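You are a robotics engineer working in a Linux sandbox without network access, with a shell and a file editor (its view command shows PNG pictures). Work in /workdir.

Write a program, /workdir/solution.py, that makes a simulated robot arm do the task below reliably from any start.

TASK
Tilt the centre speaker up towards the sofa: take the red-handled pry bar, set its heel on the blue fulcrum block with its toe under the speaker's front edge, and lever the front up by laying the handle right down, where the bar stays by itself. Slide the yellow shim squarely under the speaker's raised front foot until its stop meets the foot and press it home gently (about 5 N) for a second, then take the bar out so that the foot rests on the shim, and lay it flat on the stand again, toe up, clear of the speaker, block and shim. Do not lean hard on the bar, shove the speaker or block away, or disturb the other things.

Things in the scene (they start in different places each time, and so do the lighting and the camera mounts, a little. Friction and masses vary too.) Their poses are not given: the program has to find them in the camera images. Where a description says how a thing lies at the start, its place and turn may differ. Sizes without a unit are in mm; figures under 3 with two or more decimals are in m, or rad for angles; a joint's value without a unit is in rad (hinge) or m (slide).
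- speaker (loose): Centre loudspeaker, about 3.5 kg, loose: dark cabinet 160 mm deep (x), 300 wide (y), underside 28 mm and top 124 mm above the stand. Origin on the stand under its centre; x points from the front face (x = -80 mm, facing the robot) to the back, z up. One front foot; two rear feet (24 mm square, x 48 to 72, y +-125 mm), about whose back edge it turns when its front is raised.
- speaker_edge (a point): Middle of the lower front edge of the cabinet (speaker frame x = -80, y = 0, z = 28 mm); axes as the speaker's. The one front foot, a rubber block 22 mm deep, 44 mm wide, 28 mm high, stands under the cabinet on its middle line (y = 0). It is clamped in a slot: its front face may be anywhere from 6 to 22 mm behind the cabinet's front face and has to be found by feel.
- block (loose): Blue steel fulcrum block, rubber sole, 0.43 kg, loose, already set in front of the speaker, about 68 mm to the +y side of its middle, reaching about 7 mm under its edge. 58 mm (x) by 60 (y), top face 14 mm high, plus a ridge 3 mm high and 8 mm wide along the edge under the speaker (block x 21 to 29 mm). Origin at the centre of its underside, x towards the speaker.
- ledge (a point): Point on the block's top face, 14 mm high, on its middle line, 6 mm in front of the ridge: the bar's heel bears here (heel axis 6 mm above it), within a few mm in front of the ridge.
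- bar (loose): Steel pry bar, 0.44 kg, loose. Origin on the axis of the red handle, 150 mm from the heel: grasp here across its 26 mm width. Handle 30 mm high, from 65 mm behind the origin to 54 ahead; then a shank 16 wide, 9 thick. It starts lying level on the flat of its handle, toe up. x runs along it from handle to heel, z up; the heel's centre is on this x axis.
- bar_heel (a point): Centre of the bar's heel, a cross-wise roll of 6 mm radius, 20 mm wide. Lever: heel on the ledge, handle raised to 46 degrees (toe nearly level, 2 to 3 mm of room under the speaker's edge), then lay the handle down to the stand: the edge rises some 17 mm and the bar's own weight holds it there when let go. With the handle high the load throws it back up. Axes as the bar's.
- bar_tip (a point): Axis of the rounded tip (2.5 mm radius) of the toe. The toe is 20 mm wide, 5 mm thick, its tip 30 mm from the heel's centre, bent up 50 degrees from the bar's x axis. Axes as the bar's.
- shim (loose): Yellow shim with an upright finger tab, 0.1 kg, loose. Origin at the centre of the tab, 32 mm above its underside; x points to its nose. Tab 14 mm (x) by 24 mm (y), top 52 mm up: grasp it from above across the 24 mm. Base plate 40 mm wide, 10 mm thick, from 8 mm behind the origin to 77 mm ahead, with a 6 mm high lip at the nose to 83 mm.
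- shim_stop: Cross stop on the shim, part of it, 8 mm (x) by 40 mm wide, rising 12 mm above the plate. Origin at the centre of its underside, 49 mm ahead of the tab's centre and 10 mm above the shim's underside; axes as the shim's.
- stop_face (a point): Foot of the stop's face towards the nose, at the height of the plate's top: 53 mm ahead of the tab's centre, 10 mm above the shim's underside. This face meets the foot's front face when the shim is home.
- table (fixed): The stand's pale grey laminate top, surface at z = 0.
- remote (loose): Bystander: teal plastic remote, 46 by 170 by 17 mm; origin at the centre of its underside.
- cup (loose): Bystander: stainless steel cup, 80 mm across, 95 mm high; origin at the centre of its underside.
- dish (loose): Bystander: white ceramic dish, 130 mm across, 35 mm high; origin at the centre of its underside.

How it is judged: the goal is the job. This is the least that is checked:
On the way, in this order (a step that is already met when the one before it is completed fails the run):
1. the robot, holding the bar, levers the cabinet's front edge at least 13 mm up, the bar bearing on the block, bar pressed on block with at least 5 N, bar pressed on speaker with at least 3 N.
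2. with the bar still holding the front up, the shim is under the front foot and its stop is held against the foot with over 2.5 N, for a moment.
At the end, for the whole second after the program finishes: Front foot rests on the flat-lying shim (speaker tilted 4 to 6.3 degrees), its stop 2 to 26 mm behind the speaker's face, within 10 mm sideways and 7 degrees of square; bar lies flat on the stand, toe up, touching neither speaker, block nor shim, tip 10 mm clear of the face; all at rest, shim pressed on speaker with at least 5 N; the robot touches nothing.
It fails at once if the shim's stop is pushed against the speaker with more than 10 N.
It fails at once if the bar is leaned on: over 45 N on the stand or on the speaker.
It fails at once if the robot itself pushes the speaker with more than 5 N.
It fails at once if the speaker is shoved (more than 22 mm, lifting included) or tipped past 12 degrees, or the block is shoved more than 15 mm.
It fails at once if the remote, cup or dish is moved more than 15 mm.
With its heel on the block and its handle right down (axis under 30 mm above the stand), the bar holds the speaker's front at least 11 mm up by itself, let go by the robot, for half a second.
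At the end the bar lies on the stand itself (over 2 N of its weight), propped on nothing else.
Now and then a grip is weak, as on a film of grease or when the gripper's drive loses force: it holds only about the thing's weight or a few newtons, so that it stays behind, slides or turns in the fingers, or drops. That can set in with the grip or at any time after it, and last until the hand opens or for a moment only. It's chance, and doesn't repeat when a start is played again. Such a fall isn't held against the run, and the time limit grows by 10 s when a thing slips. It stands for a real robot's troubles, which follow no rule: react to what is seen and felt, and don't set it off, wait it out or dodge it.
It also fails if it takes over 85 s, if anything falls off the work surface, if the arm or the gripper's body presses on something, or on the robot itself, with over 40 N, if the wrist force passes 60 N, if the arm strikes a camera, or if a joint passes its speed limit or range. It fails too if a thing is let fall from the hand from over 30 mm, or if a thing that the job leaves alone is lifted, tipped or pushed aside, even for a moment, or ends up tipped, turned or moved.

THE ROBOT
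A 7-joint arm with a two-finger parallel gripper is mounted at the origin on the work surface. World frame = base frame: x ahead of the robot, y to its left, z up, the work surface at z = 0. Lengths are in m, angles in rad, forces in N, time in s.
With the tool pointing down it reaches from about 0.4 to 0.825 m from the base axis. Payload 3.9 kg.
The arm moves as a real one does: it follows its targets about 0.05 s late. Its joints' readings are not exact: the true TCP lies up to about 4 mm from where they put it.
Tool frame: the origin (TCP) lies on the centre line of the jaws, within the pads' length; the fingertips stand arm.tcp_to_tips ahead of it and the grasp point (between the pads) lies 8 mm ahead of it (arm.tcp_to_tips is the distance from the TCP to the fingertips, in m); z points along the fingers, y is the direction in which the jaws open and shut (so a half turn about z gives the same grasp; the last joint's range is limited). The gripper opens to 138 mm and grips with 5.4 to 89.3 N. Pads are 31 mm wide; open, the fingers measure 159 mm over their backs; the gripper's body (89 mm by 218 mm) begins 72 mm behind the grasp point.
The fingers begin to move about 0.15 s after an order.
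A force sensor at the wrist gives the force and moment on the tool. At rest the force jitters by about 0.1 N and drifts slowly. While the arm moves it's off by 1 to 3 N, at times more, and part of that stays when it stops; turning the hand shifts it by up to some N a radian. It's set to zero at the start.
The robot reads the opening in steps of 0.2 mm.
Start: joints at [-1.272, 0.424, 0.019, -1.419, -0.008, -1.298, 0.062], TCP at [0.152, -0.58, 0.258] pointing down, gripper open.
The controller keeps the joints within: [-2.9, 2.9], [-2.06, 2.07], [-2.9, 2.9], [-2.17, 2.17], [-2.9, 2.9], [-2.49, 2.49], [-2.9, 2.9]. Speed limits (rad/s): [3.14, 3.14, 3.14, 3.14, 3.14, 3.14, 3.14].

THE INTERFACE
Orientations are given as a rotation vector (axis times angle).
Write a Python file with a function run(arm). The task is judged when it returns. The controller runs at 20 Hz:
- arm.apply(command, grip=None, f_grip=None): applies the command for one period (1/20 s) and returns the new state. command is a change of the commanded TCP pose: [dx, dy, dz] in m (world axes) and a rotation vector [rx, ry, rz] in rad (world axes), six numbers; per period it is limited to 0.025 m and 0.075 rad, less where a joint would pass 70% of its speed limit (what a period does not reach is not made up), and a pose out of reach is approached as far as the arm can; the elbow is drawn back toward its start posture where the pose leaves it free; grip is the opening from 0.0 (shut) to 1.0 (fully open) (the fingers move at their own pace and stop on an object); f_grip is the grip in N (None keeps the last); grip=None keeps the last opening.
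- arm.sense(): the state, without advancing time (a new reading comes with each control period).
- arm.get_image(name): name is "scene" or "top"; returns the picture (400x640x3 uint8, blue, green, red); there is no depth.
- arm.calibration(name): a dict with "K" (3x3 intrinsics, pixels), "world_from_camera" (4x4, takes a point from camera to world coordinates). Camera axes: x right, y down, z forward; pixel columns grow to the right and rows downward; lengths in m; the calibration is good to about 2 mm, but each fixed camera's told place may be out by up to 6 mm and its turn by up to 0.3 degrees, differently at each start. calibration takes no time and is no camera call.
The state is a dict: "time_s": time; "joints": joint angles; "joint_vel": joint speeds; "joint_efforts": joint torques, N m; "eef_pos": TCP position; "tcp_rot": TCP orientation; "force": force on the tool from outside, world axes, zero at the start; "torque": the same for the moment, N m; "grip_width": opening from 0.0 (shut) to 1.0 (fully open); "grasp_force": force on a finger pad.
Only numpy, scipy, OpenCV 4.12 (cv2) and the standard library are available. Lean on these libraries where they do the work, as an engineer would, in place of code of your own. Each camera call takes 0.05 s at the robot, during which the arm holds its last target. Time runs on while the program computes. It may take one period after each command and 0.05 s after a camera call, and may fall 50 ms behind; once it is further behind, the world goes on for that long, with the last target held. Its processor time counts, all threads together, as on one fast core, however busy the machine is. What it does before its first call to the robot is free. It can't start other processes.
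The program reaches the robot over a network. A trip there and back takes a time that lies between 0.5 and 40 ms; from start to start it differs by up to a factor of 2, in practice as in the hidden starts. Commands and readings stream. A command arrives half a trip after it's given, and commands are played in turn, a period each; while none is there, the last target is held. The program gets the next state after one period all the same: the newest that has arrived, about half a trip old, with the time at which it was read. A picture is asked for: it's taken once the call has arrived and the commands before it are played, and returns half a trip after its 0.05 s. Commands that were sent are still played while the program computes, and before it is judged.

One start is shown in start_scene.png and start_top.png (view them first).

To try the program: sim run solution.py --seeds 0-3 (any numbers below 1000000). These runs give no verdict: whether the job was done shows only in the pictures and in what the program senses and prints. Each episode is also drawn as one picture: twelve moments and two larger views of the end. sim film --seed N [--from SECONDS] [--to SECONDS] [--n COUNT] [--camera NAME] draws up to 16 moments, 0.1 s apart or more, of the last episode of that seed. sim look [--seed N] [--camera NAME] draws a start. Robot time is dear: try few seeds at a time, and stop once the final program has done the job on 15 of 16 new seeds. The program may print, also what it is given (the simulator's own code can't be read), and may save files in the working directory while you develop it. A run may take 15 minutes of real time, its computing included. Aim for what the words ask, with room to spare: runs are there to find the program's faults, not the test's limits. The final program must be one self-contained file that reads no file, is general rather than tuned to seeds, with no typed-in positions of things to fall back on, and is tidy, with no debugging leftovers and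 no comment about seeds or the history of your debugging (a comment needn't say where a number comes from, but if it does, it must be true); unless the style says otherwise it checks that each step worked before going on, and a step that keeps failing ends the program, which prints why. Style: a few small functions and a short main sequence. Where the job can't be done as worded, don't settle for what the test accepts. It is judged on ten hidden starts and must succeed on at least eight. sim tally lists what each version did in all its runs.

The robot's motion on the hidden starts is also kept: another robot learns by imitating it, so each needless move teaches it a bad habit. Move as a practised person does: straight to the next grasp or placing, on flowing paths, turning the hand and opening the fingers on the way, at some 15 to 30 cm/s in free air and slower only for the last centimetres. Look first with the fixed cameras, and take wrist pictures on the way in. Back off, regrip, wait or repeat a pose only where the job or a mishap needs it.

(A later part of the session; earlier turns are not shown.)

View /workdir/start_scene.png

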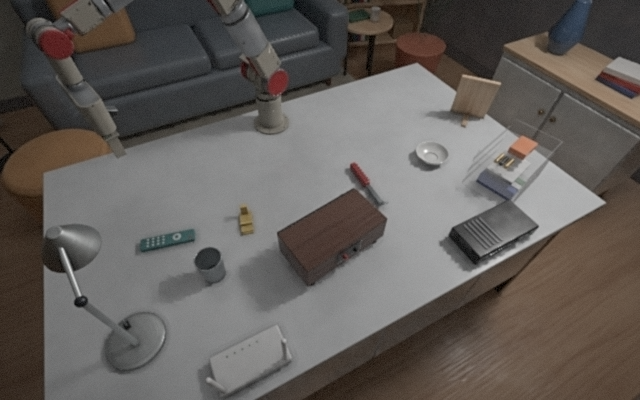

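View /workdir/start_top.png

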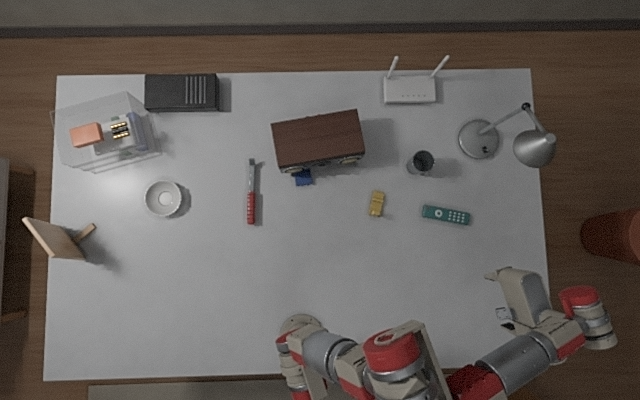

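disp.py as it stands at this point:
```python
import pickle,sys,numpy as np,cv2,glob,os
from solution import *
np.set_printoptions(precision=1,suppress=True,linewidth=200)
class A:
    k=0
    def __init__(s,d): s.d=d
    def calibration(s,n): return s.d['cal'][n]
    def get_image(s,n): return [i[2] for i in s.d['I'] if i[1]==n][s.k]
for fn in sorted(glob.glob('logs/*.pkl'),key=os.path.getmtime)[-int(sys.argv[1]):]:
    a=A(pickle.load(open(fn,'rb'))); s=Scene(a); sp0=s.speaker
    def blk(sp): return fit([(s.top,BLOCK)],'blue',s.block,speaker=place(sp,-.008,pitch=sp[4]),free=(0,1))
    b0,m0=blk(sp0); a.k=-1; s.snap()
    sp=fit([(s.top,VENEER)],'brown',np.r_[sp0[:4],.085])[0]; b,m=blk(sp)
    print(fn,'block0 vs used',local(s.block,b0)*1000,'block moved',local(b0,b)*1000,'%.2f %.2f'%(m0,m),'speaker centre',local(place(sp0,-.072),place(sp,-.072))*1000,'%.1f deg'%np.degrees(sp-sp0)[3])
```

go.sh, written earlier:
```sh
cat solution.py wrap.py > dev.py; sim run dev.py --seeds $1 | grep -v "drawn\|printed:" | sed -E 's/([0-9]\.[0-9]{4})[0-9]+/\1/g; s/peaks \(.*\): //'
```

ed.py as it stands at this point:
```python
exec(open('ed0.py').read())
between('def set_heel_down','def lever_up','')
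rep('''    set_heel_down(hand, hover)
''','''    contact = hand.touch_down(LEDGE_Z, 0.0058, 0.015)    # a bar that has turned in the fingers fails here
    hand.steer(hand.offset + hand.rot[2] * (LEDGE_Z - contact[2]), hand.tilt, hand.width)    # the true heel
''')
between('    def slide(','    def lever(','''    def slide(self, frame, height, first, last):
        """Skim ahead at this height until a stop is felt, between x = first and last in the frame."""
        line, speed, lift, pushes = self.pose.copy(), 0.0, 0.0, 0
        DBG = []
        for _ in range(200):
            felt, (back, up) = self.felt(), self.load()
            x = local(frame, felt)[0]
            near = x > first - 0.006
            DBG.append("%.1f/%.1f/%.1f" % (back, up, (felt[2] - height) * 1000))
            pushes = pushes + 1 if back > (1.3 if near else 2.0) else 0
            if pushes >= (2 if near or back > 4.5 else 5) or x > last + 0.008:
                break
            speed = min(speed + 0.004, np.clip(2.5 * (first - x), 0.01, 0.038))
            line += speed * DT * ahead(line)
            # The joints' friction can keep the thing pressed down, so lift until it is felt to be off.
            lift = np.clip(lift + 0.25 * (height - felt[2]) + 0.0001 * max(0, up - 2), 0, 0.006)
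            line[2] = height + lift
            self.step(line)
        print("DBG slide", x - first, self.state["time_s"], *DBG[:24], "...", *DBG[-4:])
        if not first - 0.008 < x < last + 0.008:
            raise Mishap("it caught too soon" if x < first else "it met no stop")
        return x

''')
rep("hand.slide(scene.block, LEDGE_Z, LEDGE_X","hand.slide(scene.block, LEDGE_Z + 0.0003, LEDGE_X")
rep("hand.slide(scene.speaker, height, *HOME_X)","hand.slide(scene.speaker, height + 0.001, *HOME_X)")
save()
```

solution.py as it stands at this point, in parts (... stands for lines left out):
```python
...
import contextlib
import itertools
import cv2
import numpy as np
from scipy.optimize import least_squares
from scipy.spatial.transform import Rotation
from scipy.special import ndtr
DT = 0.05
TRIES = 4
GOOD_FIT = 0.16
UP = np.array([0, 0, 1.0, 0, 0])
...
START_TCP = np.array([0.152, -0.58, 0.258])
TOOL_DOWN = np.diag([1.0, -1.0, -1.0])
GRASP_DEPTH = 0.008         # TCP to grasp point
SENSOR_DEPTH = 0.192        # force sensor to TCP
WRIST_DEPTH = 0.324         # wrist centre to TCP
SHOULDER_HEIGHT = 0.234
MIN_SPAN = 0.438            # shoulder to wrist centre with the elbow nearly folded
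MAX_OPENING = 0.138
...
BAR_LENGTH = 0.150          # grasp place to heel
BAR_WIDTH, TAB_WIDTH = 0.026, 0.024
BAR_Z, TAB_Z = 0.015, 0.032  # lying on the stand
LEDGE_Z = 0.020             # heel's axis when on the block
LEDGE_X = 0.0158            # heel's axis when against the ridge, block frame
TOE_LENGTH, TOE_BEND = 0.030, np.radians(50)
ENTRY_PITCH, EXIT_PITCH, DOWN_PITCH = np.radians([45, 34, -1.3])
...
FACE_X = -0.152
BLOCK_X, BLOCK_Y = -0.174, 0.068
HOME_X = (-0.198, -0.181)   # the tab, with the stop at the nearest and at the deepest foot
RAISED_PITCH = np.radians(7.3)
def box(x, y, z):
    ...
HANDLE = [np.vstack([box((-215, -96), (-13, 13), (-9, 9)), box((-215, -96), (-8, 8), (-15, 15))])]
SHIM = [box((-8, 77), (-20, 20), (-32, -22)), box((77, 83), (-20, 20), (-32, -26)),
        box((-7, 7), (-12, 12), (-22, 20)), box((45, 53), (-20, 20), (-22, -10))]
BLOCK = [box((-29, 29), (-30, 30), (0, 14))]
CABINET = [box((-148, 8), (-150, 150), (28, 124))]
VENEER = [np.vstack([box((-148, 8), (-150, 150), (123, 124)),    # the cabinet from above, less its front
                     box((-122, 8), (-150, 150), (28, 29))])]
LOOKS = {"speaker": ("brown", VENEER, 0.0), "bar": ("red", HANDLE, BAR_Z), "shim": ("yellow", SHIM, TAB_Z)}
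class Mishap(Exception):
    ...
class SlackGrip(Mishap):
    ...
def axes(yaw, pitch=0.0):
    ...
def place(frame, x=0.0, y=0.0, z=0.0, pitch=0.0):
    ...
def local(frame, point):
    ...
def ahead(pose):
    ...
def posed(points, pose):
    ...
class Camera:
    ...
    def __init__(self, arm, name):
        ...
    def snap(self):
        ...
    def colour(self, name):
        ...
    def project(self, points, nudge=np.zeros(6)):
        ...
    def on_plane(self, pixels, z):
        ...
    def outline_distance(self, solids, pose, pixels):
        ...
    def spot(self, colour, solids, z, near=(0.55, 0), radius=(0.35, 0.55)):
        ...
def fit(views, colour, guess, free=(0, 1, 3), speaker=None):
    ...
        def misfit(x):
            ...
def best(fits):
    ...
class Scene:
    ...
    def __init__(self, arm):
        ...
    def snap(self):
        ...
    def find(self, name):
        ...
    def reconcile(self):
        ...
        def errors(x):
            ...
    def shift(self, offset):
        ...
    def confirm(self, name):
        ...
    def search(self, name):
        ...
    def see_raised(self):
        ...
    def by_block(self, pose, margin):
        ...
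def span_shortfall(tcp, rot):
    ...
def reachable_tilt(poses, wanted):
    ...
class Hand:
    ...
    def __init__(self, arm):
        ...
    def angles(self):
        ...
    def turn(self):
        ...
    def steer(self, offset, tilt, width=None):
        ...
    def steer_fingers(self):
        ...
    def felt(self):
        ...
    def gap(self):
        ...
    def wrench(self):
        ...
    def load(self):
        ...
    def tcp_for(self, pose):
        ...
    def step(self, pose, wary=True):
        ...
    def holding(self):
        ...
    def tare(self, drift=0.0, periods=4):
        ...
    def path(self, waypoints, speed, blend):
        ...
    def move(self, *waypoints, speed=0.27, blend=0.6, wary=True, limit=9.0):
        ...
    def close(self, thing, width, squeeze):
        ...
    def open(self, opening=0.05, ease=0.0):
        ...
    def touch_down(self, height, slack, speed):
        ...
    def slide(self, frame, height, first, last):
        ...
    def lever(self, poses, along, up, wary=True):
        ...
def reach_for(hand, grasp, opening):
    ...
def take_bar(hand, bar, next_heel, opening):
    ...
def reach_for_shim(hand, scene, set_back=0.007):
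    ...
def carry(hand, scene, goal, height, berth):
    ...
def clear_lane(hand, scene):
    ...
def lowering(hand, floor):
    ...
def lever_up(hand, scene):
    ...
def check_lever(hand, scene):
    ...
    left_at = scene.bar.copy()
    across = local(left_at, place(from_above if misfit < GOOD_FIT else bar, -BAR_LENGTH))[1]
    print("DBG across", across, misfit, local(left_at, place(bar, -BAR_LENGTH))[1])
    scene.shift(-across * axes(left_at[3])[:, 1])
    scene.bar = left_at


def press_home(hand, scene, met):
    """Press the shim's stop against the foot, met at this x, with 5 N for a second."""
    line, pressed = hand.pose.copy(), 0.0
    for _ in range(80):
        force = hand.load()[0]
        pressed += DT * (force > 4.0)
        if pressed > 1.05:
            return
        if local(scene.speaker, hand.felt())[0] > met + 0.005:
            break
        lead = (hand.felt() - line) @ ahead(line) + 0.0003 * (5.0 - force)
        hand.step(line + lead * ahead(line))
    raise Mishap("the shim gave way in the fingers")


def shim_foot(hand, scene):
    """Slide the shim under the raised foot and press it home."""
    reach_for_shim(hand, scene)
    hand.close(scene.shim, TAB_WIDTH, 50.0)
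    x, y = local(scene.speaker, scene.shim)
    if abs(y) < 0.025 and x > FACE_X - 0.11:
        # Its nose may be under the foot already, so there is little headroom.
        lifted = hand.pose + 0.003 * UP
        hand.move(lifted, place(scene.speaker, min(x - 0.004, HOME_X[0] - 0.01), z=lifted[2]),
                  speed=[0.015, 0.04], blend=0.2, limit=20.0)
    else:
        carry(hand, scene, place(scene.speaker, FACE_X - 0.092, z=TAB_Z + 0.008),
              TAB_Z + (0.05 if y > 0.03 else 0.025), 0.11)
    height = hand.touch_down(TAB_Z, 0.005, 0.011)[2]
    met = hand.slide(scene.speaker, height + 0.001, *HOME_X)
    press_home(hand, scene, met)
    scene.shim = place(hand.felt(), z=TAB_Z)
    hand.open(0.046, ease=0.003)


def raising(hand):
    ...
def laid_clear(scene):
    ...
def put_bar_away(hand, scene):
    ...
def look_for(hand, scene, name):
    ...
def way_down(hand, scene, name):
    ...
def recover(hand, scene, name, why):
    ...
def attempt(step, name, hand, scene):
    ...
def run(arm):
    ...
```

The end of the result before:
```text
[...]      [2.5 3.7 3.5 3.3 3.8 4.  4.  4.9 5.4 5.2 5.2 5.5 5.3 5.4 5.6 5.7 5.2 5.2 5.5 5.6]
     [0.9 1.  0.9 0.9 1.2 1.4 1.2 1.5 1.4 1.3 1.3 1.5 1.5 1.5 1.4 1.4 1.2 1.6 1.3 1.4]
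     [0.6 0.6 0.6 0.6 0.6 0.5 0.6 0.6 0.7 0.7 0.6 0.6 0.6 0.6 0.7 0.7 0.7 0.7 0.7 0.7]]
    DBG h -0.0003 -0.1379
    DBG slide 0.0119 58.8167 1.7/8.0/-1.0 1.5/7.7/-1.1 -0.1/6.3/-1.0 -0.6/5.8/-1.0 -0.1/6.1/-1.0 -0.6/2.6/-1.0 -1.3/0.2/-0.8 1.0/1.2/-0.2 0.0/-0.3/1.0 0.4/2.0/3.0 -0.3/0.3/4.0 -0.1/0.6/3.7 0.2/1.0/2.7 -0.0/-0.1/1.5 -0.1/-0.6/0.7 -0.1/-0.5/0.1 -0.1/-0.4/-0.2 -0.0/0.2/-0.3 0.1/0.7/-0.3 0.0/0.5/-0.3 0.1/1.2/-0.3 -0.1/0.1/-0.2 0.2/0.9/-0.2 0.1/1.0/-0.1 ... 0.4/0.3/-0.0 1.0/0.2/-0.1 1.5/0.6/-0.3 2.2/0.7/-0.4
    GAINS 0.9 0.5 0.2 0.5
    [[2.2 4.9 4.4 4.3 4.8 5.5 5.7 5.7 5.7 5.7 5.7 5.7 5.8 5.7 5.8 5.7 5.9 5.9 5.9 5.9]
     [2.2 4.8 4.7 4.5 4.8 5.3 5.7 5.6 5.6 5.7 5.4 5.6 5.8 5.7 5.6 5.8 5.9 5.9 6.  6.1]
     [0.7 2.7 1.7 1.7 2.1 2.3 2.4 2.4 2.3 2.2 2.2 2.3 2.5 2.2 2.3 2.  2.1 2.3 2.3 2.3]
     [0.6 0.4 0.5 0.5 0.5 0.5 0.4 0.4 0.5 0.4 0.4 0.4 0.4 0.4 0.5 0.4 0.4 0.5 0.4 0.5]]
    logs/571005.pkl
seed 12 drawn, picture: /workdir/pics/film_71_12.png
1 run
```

```bash
cd /workdir && cat > ed.py <<'E'
exec(open('ed0.py').read())
between('    def slide(','    def lever(','''    def slide(self, frame, height, first, last):
        """Skim ahead just above a surface until a stop is felt, between x = first and last in the frame."""
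        line, speed, boost, pushes, bearing = self.pose.copy(), 0.0, 0.0, 0, [self.load()[1]]
        DBG = []
        for _ in range(200):
            x, (back, up) = local(frame, self.felt())[0], self.load()
            near = x > first - 0.006
            bearing.append(0.4 * bearing[-1] + 0.6 * max(up, 0))
            push = back - 0.6 * min(bearing[-8:])    # less the friction
            DBG.append("%.1f/%.1f/%.1f" % (push, up, (self.felt()[2] - height) * 1000))
            pushes = pushes + 1 if push > (1.2 if near else 1.8) else 0
            if pushes >= (2 if near or push > 4.5 else 4) or x > last + 0.008:
                break
            speed = min(speed + 0.004, np.clip(2.5 * (first - x), 0.01, 0.038))
            line += speed * DT * ahead(line)
            boost = min(boost + 0.0006, 0.004) if up > 3.5 else 0.4 * boost    # the joints' friction holds it down
            line[2] = height + 0.0005 + min(0.0003 * bearing[-1], 0.0012) + boost
            self.step(line)
        print("DBG slide", x - first, self.state["time_s"], *DBG[:20], "...", *DBG[-6:])
        if not first - 0.008 < x < last + 0.008:
            raise Mishap("it caught too soon" if x < first else "it met no stop")
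        return x

''')
rep("hand.slide(scene.block, LEDGE_Z + 0.0003, LEDGE_X","hand.slide(scene.block, LEDGE_Z, LEDGE_X")
rep("height + 0.001, *HOME_X)","height + 0.0005, *HOME_X)")
between('def press_home','def shim_foot','''def press_home(hand, scene, met):
    """Press the shim's stop against the foot, met at this x, with 5 N for a second and without leaning on it."""
    line, pressed, total = hand.pose.copy(), 0.0, np.zeros(2)
    DBG = []
    for _ in range(80):
        back, up = hand.load()
        DBG.append("%.1f/%.1f" % (back, up))
        pressed += DT * (back > 4.0)
        if pressed > 1.05:
            print("DBG press", *DBG[::2])
            return
        if local(scene.speaker, hand.felt())[0] > met + 0.005:
            break
        error = np.array([5.0 - back, up])
        total += error * DT
        lead, lift = error * [0.0005, 0.0002] + total * [0.0007, 0.0005]
        hand.step(line + ((hand.felt() - line) @ ahead(line) + lead) * ahead(line) + min(lift, 0.003) * UP)
    raise Mishap("the shim gave way in the fingers")


''')
save()
E
python3 ed.py; sh go.sh 12-15; python3 disp.py 4
```

```text
seed 12: ran (37.45 s, 0.38 s of it while the program computed)
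  {'wrist_N': 11.92, 'joint_speed': 0.44}
    DBG h -0.0019 -0.0018
    DBG slide 0.0021 10.275 -1.5/4.0/-0.4 -1.8/3.8/-0.3 -1.6/4.0/-0.2 -2.0/3.2/-0.2 -1.9/1.6/0.0 -0.4/3.0/0.1 1.3/3.9/0.2 2.4/4.0/0.5 0.3/0.9/0.8 -0.8/-0.7/0.9 0.4/1.2/0.7 2.7/3.7/0.5 2.5/3.3/0.7 0.4/0.1/0.8 0.1/0.9/0.7 1.7/2.9/0.5 2.4/3.4/0.5 1.4/2.5/0.6 1.0/1.2/0.6 1.1/1.8/0.6 ... 0.5/2.2/0.6 0.7/2.1/0.6 0.8/1.4/0.6 0.7/1.6/0.6 1.3/1.9/0.6 1.8/1.9/0.6
    DBG give [-0.     -0.0023  0.0055] [-8.6614 -3.3596  9.0348]
    DBG confirm bar 0.0034 -0.0006 0.1135
    DBG spk [-0.0029  0.0011] 1.4174 10.0118 0.2354
    DBG across 0.0027 0.0646 0.0034
    DBG h -0.0002 -0.1379
    DBG slide 0.0113 22.3167 -2.6/6.0/-0.6 -2.4/6.4/-0.5 -4.1/5.2/-0.6 -4.1/5.7/-0.5 -3.9/6.1/-0.6 -4.2/4.8/-0.6 -2.9/1.6/-0.5 -0.7/2.6/-0.2 -0.8/-0.1/0.3 -0.3/-0.1/0.9 -0.2/0.6/1.2 -0.1/0.0/1.3 -0.1/-0.6/1.4 -0.2/-0.7/1.4 -0.2/-0.2/1.3 -0.1/-0.5/1.0 0.0/0.2/0.7 -0.1/-0.0/0.5 0.0/0.4/0.4 0.1/0.4/0.3 ... -0.1/-0.2/0.1 -0.0/-0.0/0.0 0.4/0.4/0.0 0.9/0.5/-0.1 1.6/0.5/-0.2 2.2/0.9/-0.3
    DBG press 2.2/0.9 3.5/1.3 3.7/1.4 3.9/1.7 4.1/1.8 4.4/2.0 4.7/2.3 4.8/2.6 4.9/2.5 5.1/2.7 5.2/2.8 5.3/3.0 5.4/3.1 5.5/3.1
    put_bar_away at 26.3 s: the grip lost its force
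    DBG give [ 0.      0.     -0.0023] [1.6078 0.2596 0.9992]
    DBG h 0.0008 0.0010
    DBG confirm bar 0.0020 0.0104 0.1185
    DBG rest [0.002  0.0015] [0.0104 0.    ]
    Done: the foot rests on the shim and the bar is laid down.
    T 33.025
    DBG spk [-0.0046 -0.0003] -0.1918 6.7951 0.2358
    AUDIT speaker moved [-0.6242  0.1588] -0.2 deg | stop behind face 20.4 side -0.7 yaw 0.2 felt [19.0287 -0.9669] 0.22 0.10
    logs/571005.pkl
seed 13: ran (34.07 s, 0.38 s of it while the program computed)
  {'wrist_N': 12.6, 'joint_speed': 0.41}
    DBG h -0.0014 0.0045
    DBG slide 0.0027 10.9917 -1.4/3.9/-0.2 -1.5/4.1/-0.2 -1.5/3.8/-0.1 -2.0/2.8/-0.2 -2.1/1.4/-0.1 -0.9/2.1/0.0 0.4/2.9/0.1 1.6/3.7/0.3 0.3/1.7/0.4 -0.4/-0.1/0.5 -0.5/0.4/0.4 1.5/2.3/0.3 1.8/2.8/0.3 0.9/2.6/0.4 0.1/2.4/0.4 0.2/1.1/0.4 0.3/1.3/0.4 0.7/1.9/0.3 0.5/1.7/0.4 0.1/1.5/0.4 ... 0.3/0.8/0.3 0.5/0.5/0.3 0.6/0.8/0.4 1.0/1.2/0.3 1.5/1.7/0.4 2.0/1.6/0.5
    DBG give [-0.001   0.      0.0055] [-10.9182  -0.4521   7.9548]
    DBG confirm bar 0.0028 -0.0259 0.1106
    DBG spk [-0.005   0.0042] 2.4808 12.3330 0.2174
    DBG across 0.0024 0.0732 0.0024
    DBG h -0.0004 -0.0500
    DBG slide 4.3653e-05 20.9167 -3.7/8.2/-0.5 -4.3/6.9/-0.5 -4.6/6.8/-0.5 -4.4/7.0/-0.5 -4.3/6.3/-0.5 -4.0/3.9/-0.5 -1.9/0.1/-0.4 -0.3/1.6/0.4 -0.2/2.8/0.3 -1.2/-0.1/-0.3 -0.0/-0.3/0.2 -0.5/-0.4/0.2 -0.1/-0.1/0.2 -0.1/-0.2/0.1 -0.1/-0.3/0.1 -0.2/-0.5/0.2 -0.1/-0.6/0.3 -0.1/-0.5/0.2 -0.0/-0.2/0.1 -0.1/-0.6/0.1 ... -0.1/-0.8/0.0 -0.1/-0.4/0.0 -0.1/-0.4/0.0 0.6/-0.1/-0.0 1.2/0.1/-0.1 1.7/0.2/-0.2
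    DBG press 1.7/0.2 3.3/1.8 3.3/1.6 3.5/1.7 3.5/1.7 3.6/1.8 3.9/2.1 3.9/2.0 4.0/1.7 5.1/2.2 5.2/2.2 5.2/2.2 5.1/2.1 5.1/2.2 5.1/2.2 5.2/2.2 5.2/2.4 5.1/2.1 5.1/2.3
    DBG give [0.     0.     0.0008] [6.7608 0.222  3.0873]
    DBG h 0.0004 0.0353
    DBG confirm bar 0.0007 -0.0076 0.1116
    DBG rest [ 0.0005 -0.0017] [-0.0076  0.    ]
    Done: the foot rests on the shim and the bar is laid down.
    T 30.4333
    DBG spk [-0.0054 -0.0004] -0.4009 9.2570 0.1731
    AUDIT speaker moved [-1.4098 -0.4971] -0.4 deg | stop behind face 12.1 side -1.9 yaw 0.3 felt [ 8.5086 -1.0992] 0.16 0.08
    logs/717999.pkl
seed 14: ran (64.06 s, 0.64 s of it while the program computed)
  {'wrist_N': 10.87, 'joint_speed': 0.43}
    DBG h 0.0005 0.0023
    DBG slide 0.0036 9.2833 -1.4/4.5/-0.5 -1.7/4.4/-0.3 -1.7/3.9/-0.2 -2.4/2.9/-0.4 -2.4/1.5/-0.1 -1.4/2.2/0.2 -0.1/3.0/0.1 1.3/3.8/0.4 1.5/3.2/0.9 0.2/2.6/1.0 -0.0/2.2/1.0 0.8/3.7/0.8 1.1/3.2/0.8 0.1/2.4/1.0 -0.5/2.7/1.0 0.4/3.0/0.8 0.8/2.8/0.8 0.4/2.2/0.9 0.4/2.6/0.9 0.5/3.5/0.8 ... 0.5/2.6/0.8 0.6/2.4/0.8 0.5/2.5/0.8 0.8/3.2/0.8 1.2/3.2/0.9 1.6/3.8/1.1
    DBG give [-0.0001  0.0001  0.0038] [-9.0801 -0.3911  8.4064]
    DBG confirm bar 0.0077 -0.0166 0.0955
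    DBG spk [-0.004   0.0038] 2.4082 14.0234 0.3431
    lever_up at 14.2 s: the speaker's front is not seen raised
    DBG confirm bar 0.0073 -0.0096 0.1019
    DBG give [ 0.     -0.0035  0.001 ] [ 1.518  -2.4768  5.3569]
    DBG h -0.0018 -0.0004
    DBG slide -0.0011 23.65 -2.7/5.3/-0.2 -2.5/4.8/-0.2 -2.6/4.7/-0.2 -3.5/4.1/-0.1 -3.5/1.8/-0.1 -1.1/0.9/0.5 -0.5/1.8/0.5 1.2/3.4/0.1 1.0/2.6/0.4 0.1/1.7/0.3 -0.2/1.3/0.4 0.3/1.5/0.4 0.3/2.4/0.3 0.4/1.6/0.3 0.1/1.3/0.4 0.2/1.2/0.4 0.4/1.8/0.3 0.5/1.8/0.3 0.2/1.9/0.3 0.1/1.4/0.3 ... -0.1/1.3/0.3 0.1/0.8/0.3 0.5/1.2/0.4 1.1/1.5/0.4 1.6/1.4/0.4 2.3/1.6/0.5
    DBG give [0.0001 0.     0.0015] [-5.7317  0.282   4.1445]
    DBG confirm bar 0.0078 -0.0223 0.0955
    DBG spk [-0.0018  0.0045] 2.2124 14.0848 0.3623
    lever_up at 28.6 s: the speaker's front is not seen raised
    DBG confirm bar 0.0080 -0.0115 0.1000
    DBG give [ 0.     -0.0013  0.002 ] [ 4.8142 -2.1969  4.3788]
    DBG h -0.0007 -0.0006
    DBG slide 0.0032 38.275 -2.5/4.0/-0.1 -2.4/4.2/-0.1 -2.3/4.2/-0.1 -3.3/3.4/-0.0 -3.4/2.5/-0.0 -1.7/2.4/0.2 -0.5/3.1/0.1 0.4/3.0/0.3 0.4/1.3/0.3 0.0/1.2/0.3 0.3/1.9/0.2 0.6/2.8/0.3 0.4/2.1/0.3 -0.3/2.1/0.3 -0.4/1.9/0.3 -0.2/1.2/0.3 -0.0/1.1/0.3 0.2/1.5/0.2 0.2/2.1/0.3 0.0/1.7/0.3 ... -0.4/0.9/0.3 -0.2/0.4/0.3 0.2/1.0/0.3 0.7/1.6/0.3 1.3/1.3/0.4 1.8/1.2/0.5
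    DBG give [0.     0.     0.0031] [-7.9516 -0.2712  8.2417]
    DBG confirm bar 0.0074 -0.0162 0.0981
    DBG spk [0.0015 0.0041] 1.3772 13.8437 0.3743
    lever_up at 43.2 s: the speaker's front is not seen raised
    DBG confirm bar 0.0072 -0.0148 0.1029
    DBG give [ 0.     -0.0012  0.0019] [ 4.4089 -1.9601  4.0819]
    DBG h -0.0007 -0.0004
    DBG slide 0.0045 53.1167 -1.8/3.2/-0.0 -1.7/3.4/-0.0 -1.7/3.2/-0.0 -1.6/3.7/-0.0 -2.5/3.5/-0.1 -2.5/2.9/-0.0 -1.3/3.1/0.1 0.4/3.1/0.2 1.3/3.0/0.3 0.9/3.3/0.3 1.1/1.7/0.3 0.9/2.3/0.3 1.0/2.4/0.3 1.1/2.5/0.2 0.6/2.6/0.3 0.5/2.0/0.3 0.1/3.1/0.3 0.1/2.7/0.3 0.0/1.6/0.3 0.1/1.0/0.3 ... 0.4/1.3/0.3 0.5/1.3/0.3 0.3/1.0/0.3 0.6/1.3/0.3 1.2/0.9/0.3 1.7/1.0/0.4
    DBG give [-0.0001  0.      0.0036] [-8.7932  0.6731  8.4186]
    DBG confirm bar 0.0077 -0.0254 0.0980
    DBG spk [0.0039 0.0044] 0.6394 13.8048 0.4046
    lever_up at 58.1 s: the speaker's front is not seen raised
    DBG confirm bar 0.0073 -0.0105 0.1030
    Stopped: lever_up failed 4 times
    T 59.2833
    DBG spk [0.0039 0.0044] 0.6494 13.5259 0.3809
    AUDIT speaker moved [7.8336 4.2861] 0.6 deg | stop behind face -46.4 side 270.0 yaw -28.6 felt [-46.3483 269.9988] 0.23 0.09
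    logs/686674.pkl
seed 15: ran (33.78 s, 0.35 s of it while the program computed)
  {'wrist_N': 11.0, 'joint_speed': 0.42}
    DBG h -0.0011 0.0012
    DBG slide 0.0062 9.725 -1.2/3.0/-0.2 -1.4/3.1/-0.1 -1.5/3.2/-0.2 -1.6/2.9/-0.2 -1.8/3.7/-0.2 -1.8/3.6/-0.5 -0.8/1.7/0.0 -0.7/1.0/0.6 -0.5/1.6/0.1 1.4/3.3/0.0 0.7/3.5/0.1 0.1/1.3/0.2 -0.5/1.7/0.2 -0.2/2.2/0.1 0.4/1.9/0.2 -0.3/2.8/0.2 -0.5/1.8/0.2 -0.6/1.5/0.3 -0.3/1.0/0.2 -0.0/1.3/0.2 ... 0.2/0.8/0.2 0.0/1.1/0.3 0.6/1.0/0.3 1.2/1.1/0.4 1.8/1.1/0.5 2.3/1.7/0.5
    DBG give [-0.0002 -0.0006  0.0045] [-9.0296 -2.5318  7.9102]
    DBG confirm bar 0.0039 -0.0143 0.1151
    DBG spk [-0.0031  0.003 ] 1.9617 9.6108 0.2339
    DBG across 0.0036 0.0663 0.0036
    DBG h -0.0003 -0.1358
    DBG slide -0.0027 20.7417 -1.9/4.1/-0.5 -1.9/4.0/-0.5 -3.1/2.8/-0.5 -2.8/4.5/-0.5 -2.7/5.8/-0.5 -2.9/5.6/-0.5 -3.1/2.2/-0.5 -1.2/0.6/-0.4 -0.3/0.7/0.1 -0.4/0.1/0.2 -0.1/-0.8/0.2 -0.3/-0.5/0.4 -0.3/-0.8/0.5 -0.0/0.0/0.5 -0.1/-0.3/0.4 -0.1/-0.4/0.3 -0.0/-0.1/0.2 -0.0/0.2/0.2 -0.1/-0.6/0.1 0.0/0.3/0.1 ... 0.0/0.3/-0.0 -0.0/-0.1/-0.0 0.6/0.4/-0.0 1.1/0.4/-0.1 1.7/0.9/-0.2 2.7/1.4/-0.3
    DBG press 2.7/1.4 3.7/2.0 3.9/2.1 4.3/2.5 4.7/2.8 5.2/3.6 5.7/4.5 6.2/5.5 5.8/3.7 6.3/4.1 6.0/3.0 6.3/3.2 6.4/2.8
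    DBG give [0.     0.0002 0.0005] [2.2231 0.8079 1.5713]
    DBG h 0.0007 -8.9295e-05
    DBG confirm bar 0.0005 -0.0018 0.1100
    DBG rest [-0.0004  0.0001] [-0.0018  0.    ]
    Done: the foot rests on the shim and the bar is laid down.
    T 29.8083
    DBG spk [-0.004  -0.0008] -0.7411 5.9511 0.2005
    AUDIT speaker moved [ 0.0991 -0.6862] -0.8 deg | stop behind face 6.6 side -1.2 yaw 0.8 felt [ 4.3643 -1.4147] 0.19 0.09
    logs/449313.pkl
4 run
logs/717999.pkl block0 vs used [ 0.  -0.1] block moved [-4.5  0.1] 0.07 0.09 speaker centre [-6.3  1. ] 2.1 deg
logs/571005.pkl block0 vs used [-0.1  0.2] block moved [-3.5 -0.5] 0.06 0.06 speaker centre [-3.5 -0.3] 1.2 deg
logs/449313.pkl block0 vs used [0.2 0.1] block moved [-4.6  0.5] 0.06 0.08 speaker centre [-2.9  0.8] 1.2 deg
logs/686674.pkl block0 vs used [-0.3 -0.1] block moved [4.4 0.5] 0.07 0.24 speaker centre [7.9 3.5] 0.6 deg
```

```bash
cd /workdir && cat > v3.py <<'E'
import pickle,sys,numpy as np,cv2
from solution import *
np.set_printoptions(precision=4,suppress=True,linewidth=200)
class A:
    k=0
    def __init__(s,d): s.d=d
    def calibration(s,n): return s.d['cal'][n]
    def get_image(s,n): return [i[2] for i in s.d['I'] if i[1]==n][s.k]
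rows=[]
for id in sys.argv[1:]:
  d=pickle.load(open('logs/%s.pkl'%id,'rb')); a=A(d); s=Scene(a); out=[]
  for k in (0,1):
    a.k=k; s.snap()
    p,m=fit([(s.top,VENEER)],'brown',np.r_[s.speaker[:4],RAISED_PITCH*k]); print(id,k,p,m)
    for im in (np.clip(s.top.picture*1.6,0,255).astype(np.uint8),cv2.cvtColor(np.clip(s.top.colour('brown')*700+60,0,255).astype(np.uint8),cv2.COLOR_GRAY2BGR)):
        im=cv2.resize(im,None,fx=4,fy=4,interpolation=cv2.INTER_CUBIC)
        c=(s.top.project(posed(VENEER[0],p))+.5)*4-.5
        cv2.polylines(im,[cv2.convexHull(c.astype(np.int32))],True,(0,255,0),1)
        u,v=(s.top.project(place(s.speaker,-.07,z=.1)[:3])*4).astype(int)
        out.append(im[v-190:v+190,u-260:u+260])
  rows.append(np.hstack(out))
cv2.imwrite('pics/z.png',np.vstack(rows))
E
python3 v3.py 686674 571005 717999
```

View /workdir/pics/z.png

```text
686674 0 [0.8248 0.0113 0.     0.1458 0.    ] 0.11389826517359458
686674 1 [0.8203 0.0145 0.     0.1876 0.1274] 0.24357753218783595
571005 0 [ 0.8059  0.1076  0.     -0.136   0.    ] 0.13502352733651604
571005 1 [ 0.8032  0.1091  0.     -0.1115  0.1274] 0.23420169701062896
717999 0 [0.8138 0.0118 0.     0.1944 0.    ] 0.09543749687743484
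717999 1 [0.8078 0.0148 0.     0.2376 0.1274] 0.207911688882582
```

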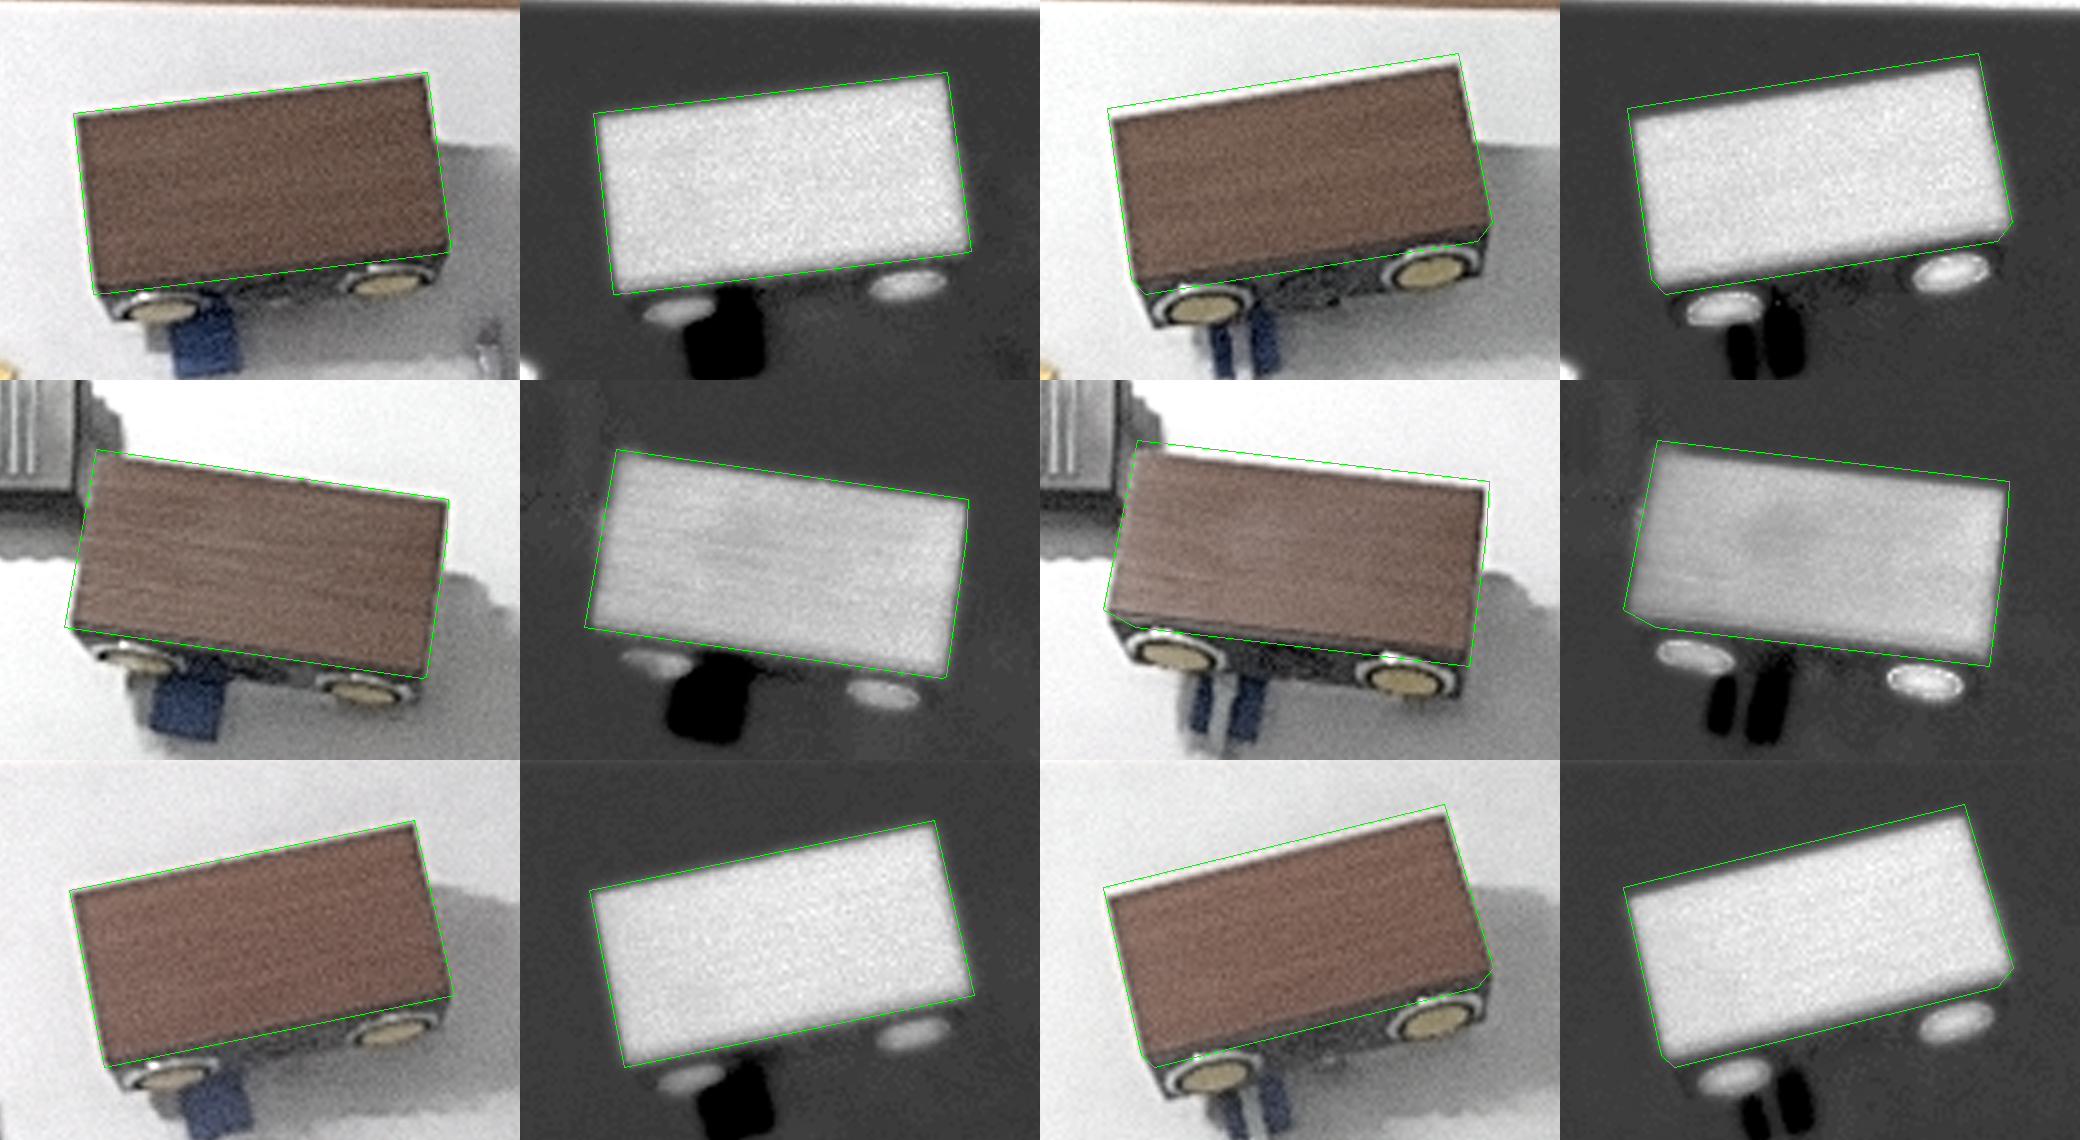

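```bash
cd /workdir && cat > v4.py <<'E'
import pickle,sys,numpy as np,cv2,glob,os
import solution as S
from solution import *
np.set_printoptions(precision=1,suppress=True,linewidth=200)
class A:
    k=0
    def __init__(s,d): s.d=d
    def calibration(s,n): return s.d['cal'][n]
    def get_image(s,n): return [i[2] for i in s.d['I'] if i[1]==n][s.k]
for fn in sorted(glob.glob('logs/*.pkl'),key=os.path.getmtime)[-22:]:
  d=pickle.load(open(fn,'rb')); line=fn[5:11]
  if len([i for i in d['I'] if i[1]=='top'])<2: continue
  for x0 in (-122,-98):
    S.VENEER[0]=np.vstack([box((-148, 8), (-150, 150), (123, 124)),box((x0, 8), (-150, 150), (28, 29))])
    a=A(d); s=Scene(a); line+=' | y%4d'%(s.speaker[1]*1000)
    for k in (0,1):
      a.k=k; s.snap()
      both,_=fit([(s.top, VENEER), (s.side, CABINET)], "brown",np.r_[s.speaker[:4], RAISED_PITCH], free=(0, 1, 3, 4))
      p,m=fit([(s.top,VENEER)],'brown',np.r_[both[:4],RAISED_PITCH*k])
      line+='  %4.1f %.2f'%(np.degrees(both[4]),m)
    line+=' %s %.1f'%(local(s.speaker,p)*1000,np.degrees(p-s.speaker)[3])
  print(line)
E
python3 v4.py
```

```text
375126 | y 162  -0.1 0.17  10.1 0.28 [-3.3  5.7] 2.0 | y 162  -0.1 0.17   8.0 0.19 [-9.2  3.9] 2.2
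581672 | y  85  -0.3 0.10   9.5 0.19 [-9.2  4. ] 2.5 | y  85  -0.3 0.10   7.6 0.16 [-11.5   3.9] 2.6
710854 | y -20  -0.9 0.11   9.0 0.24 [-3.4  2.6] 1.9 | y -20  -0.9 0.11   6.6 0.14 [-9.5  3.1] 2.2
450674 | y-125  -0.7 0.11   8.6 0.25 [-5.2  2.6] 2.0 | y-125  -0.7 0.11   6.8 0.14 [-10.6   2.7] 2.2
693522 | y  56  -0.2 0.10   8.5 0.19 [-7.9  4.6] 2.8 | y  56  -0.2 0.10   7.4 0.12 [-10.9   4.5] 2.9
746325 | y -46  -0.1 0.14  11.8 0.24 [-4.8  3.7] 2.7 | y -46  -0.1 0.14   8.1 0.14 [-10.5   3.6] 2.6
343088 | y  80  -1.5 0.10   7.8 0.24 [-4.5  5.5] 2.6 | y  80  -1.5 0.10   6.5 0.13 [-11.1   5. ] 3.1
474658 | y  73  -0.5 0.11  -0.4 0.12 [-13.4  -0.8] 0.1 | y  73  -0.5 0.11  -0.4 0.13 [-18.   -0.4] -0.0
385686 | y -47  -1.5 0.12   6.9 0.21 [-6.7  2.8] 1.6 | y -47  -1.5 0.11   3.9 0.12 [-13.    2.6] 1.6
619717 | y  26   1.0 0.10   5.9 0.16 [-6.7  0.3] 0.7 | y  26   0.3 0.10   4.0 0.10 [-12.7   0.3] 0.8
550186 | y -89  -0.9 0.10  -0.9 0.10 [-14.4  -0.1] 0.0 | y -89  -0.9 0.10  -0.8 0.12 [-17.3  -0.2] -0.0
444742 | y -61  -0.8 0.10  11.7 0.18 [-5.9  4. ] 2.5 | y -61  -0.8 0.10   6.6 0.13 [-9.6  3.6] 2.5
694654 | y  70  -0.8 0.08   8.2 0.18 [-3.3  2.9] 1.9 | y  70  -0.8 0.08   6.4 0.09 [-8.4  2.5] 1.9
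743193 | y -53  -1.0 0.11   9.3 0.25 [-3.7  3.8] 2.3 | y -53  -0.9 0.11   6.4 0.12 [-10.1   3. ] 2.3
478785 | y  -9  -0.4 0.11   9.0 0.16 [-7.2  4.8] 2.9 | y  -9  -0.4 0.11   7.2 0.12 [-10.6   4.5] 2.9
489420 | y-111  -0.4 0.08   3.9 0.18 [-6.2  4. ] 2.4 | y-111  -0.4 0.08   3.7 0.11 [-10.3   3.8] 2.5
717999 | y  11   2.3 0.10  12.3 0.22 [-5.   4.2] 2.5 | y  11   1.3 0.10   9.4 0.09 [-10.9   3.9] 2.6
571005 | y 107  -0.1 0.14  10.0 0.24 [-2.9  1.1] 1.4 | y 107  -0.1 0.14   7.7 0.15 [-8.5  1.5] 1.6
449313 | y -39  -0.5 0.11   9.6 0.23 [-3.1  3. ] 2.0 | y -39  -0.5 0.11   7.0 0.10 [-9.  3.] 2.0
686674 | y  11   0.8 0.11  14.0 0.34 [-4.   3.8] 2.4 | y  11   0.6 0.11   9.0 0.10 [-10.4   3.6] 2.4
```

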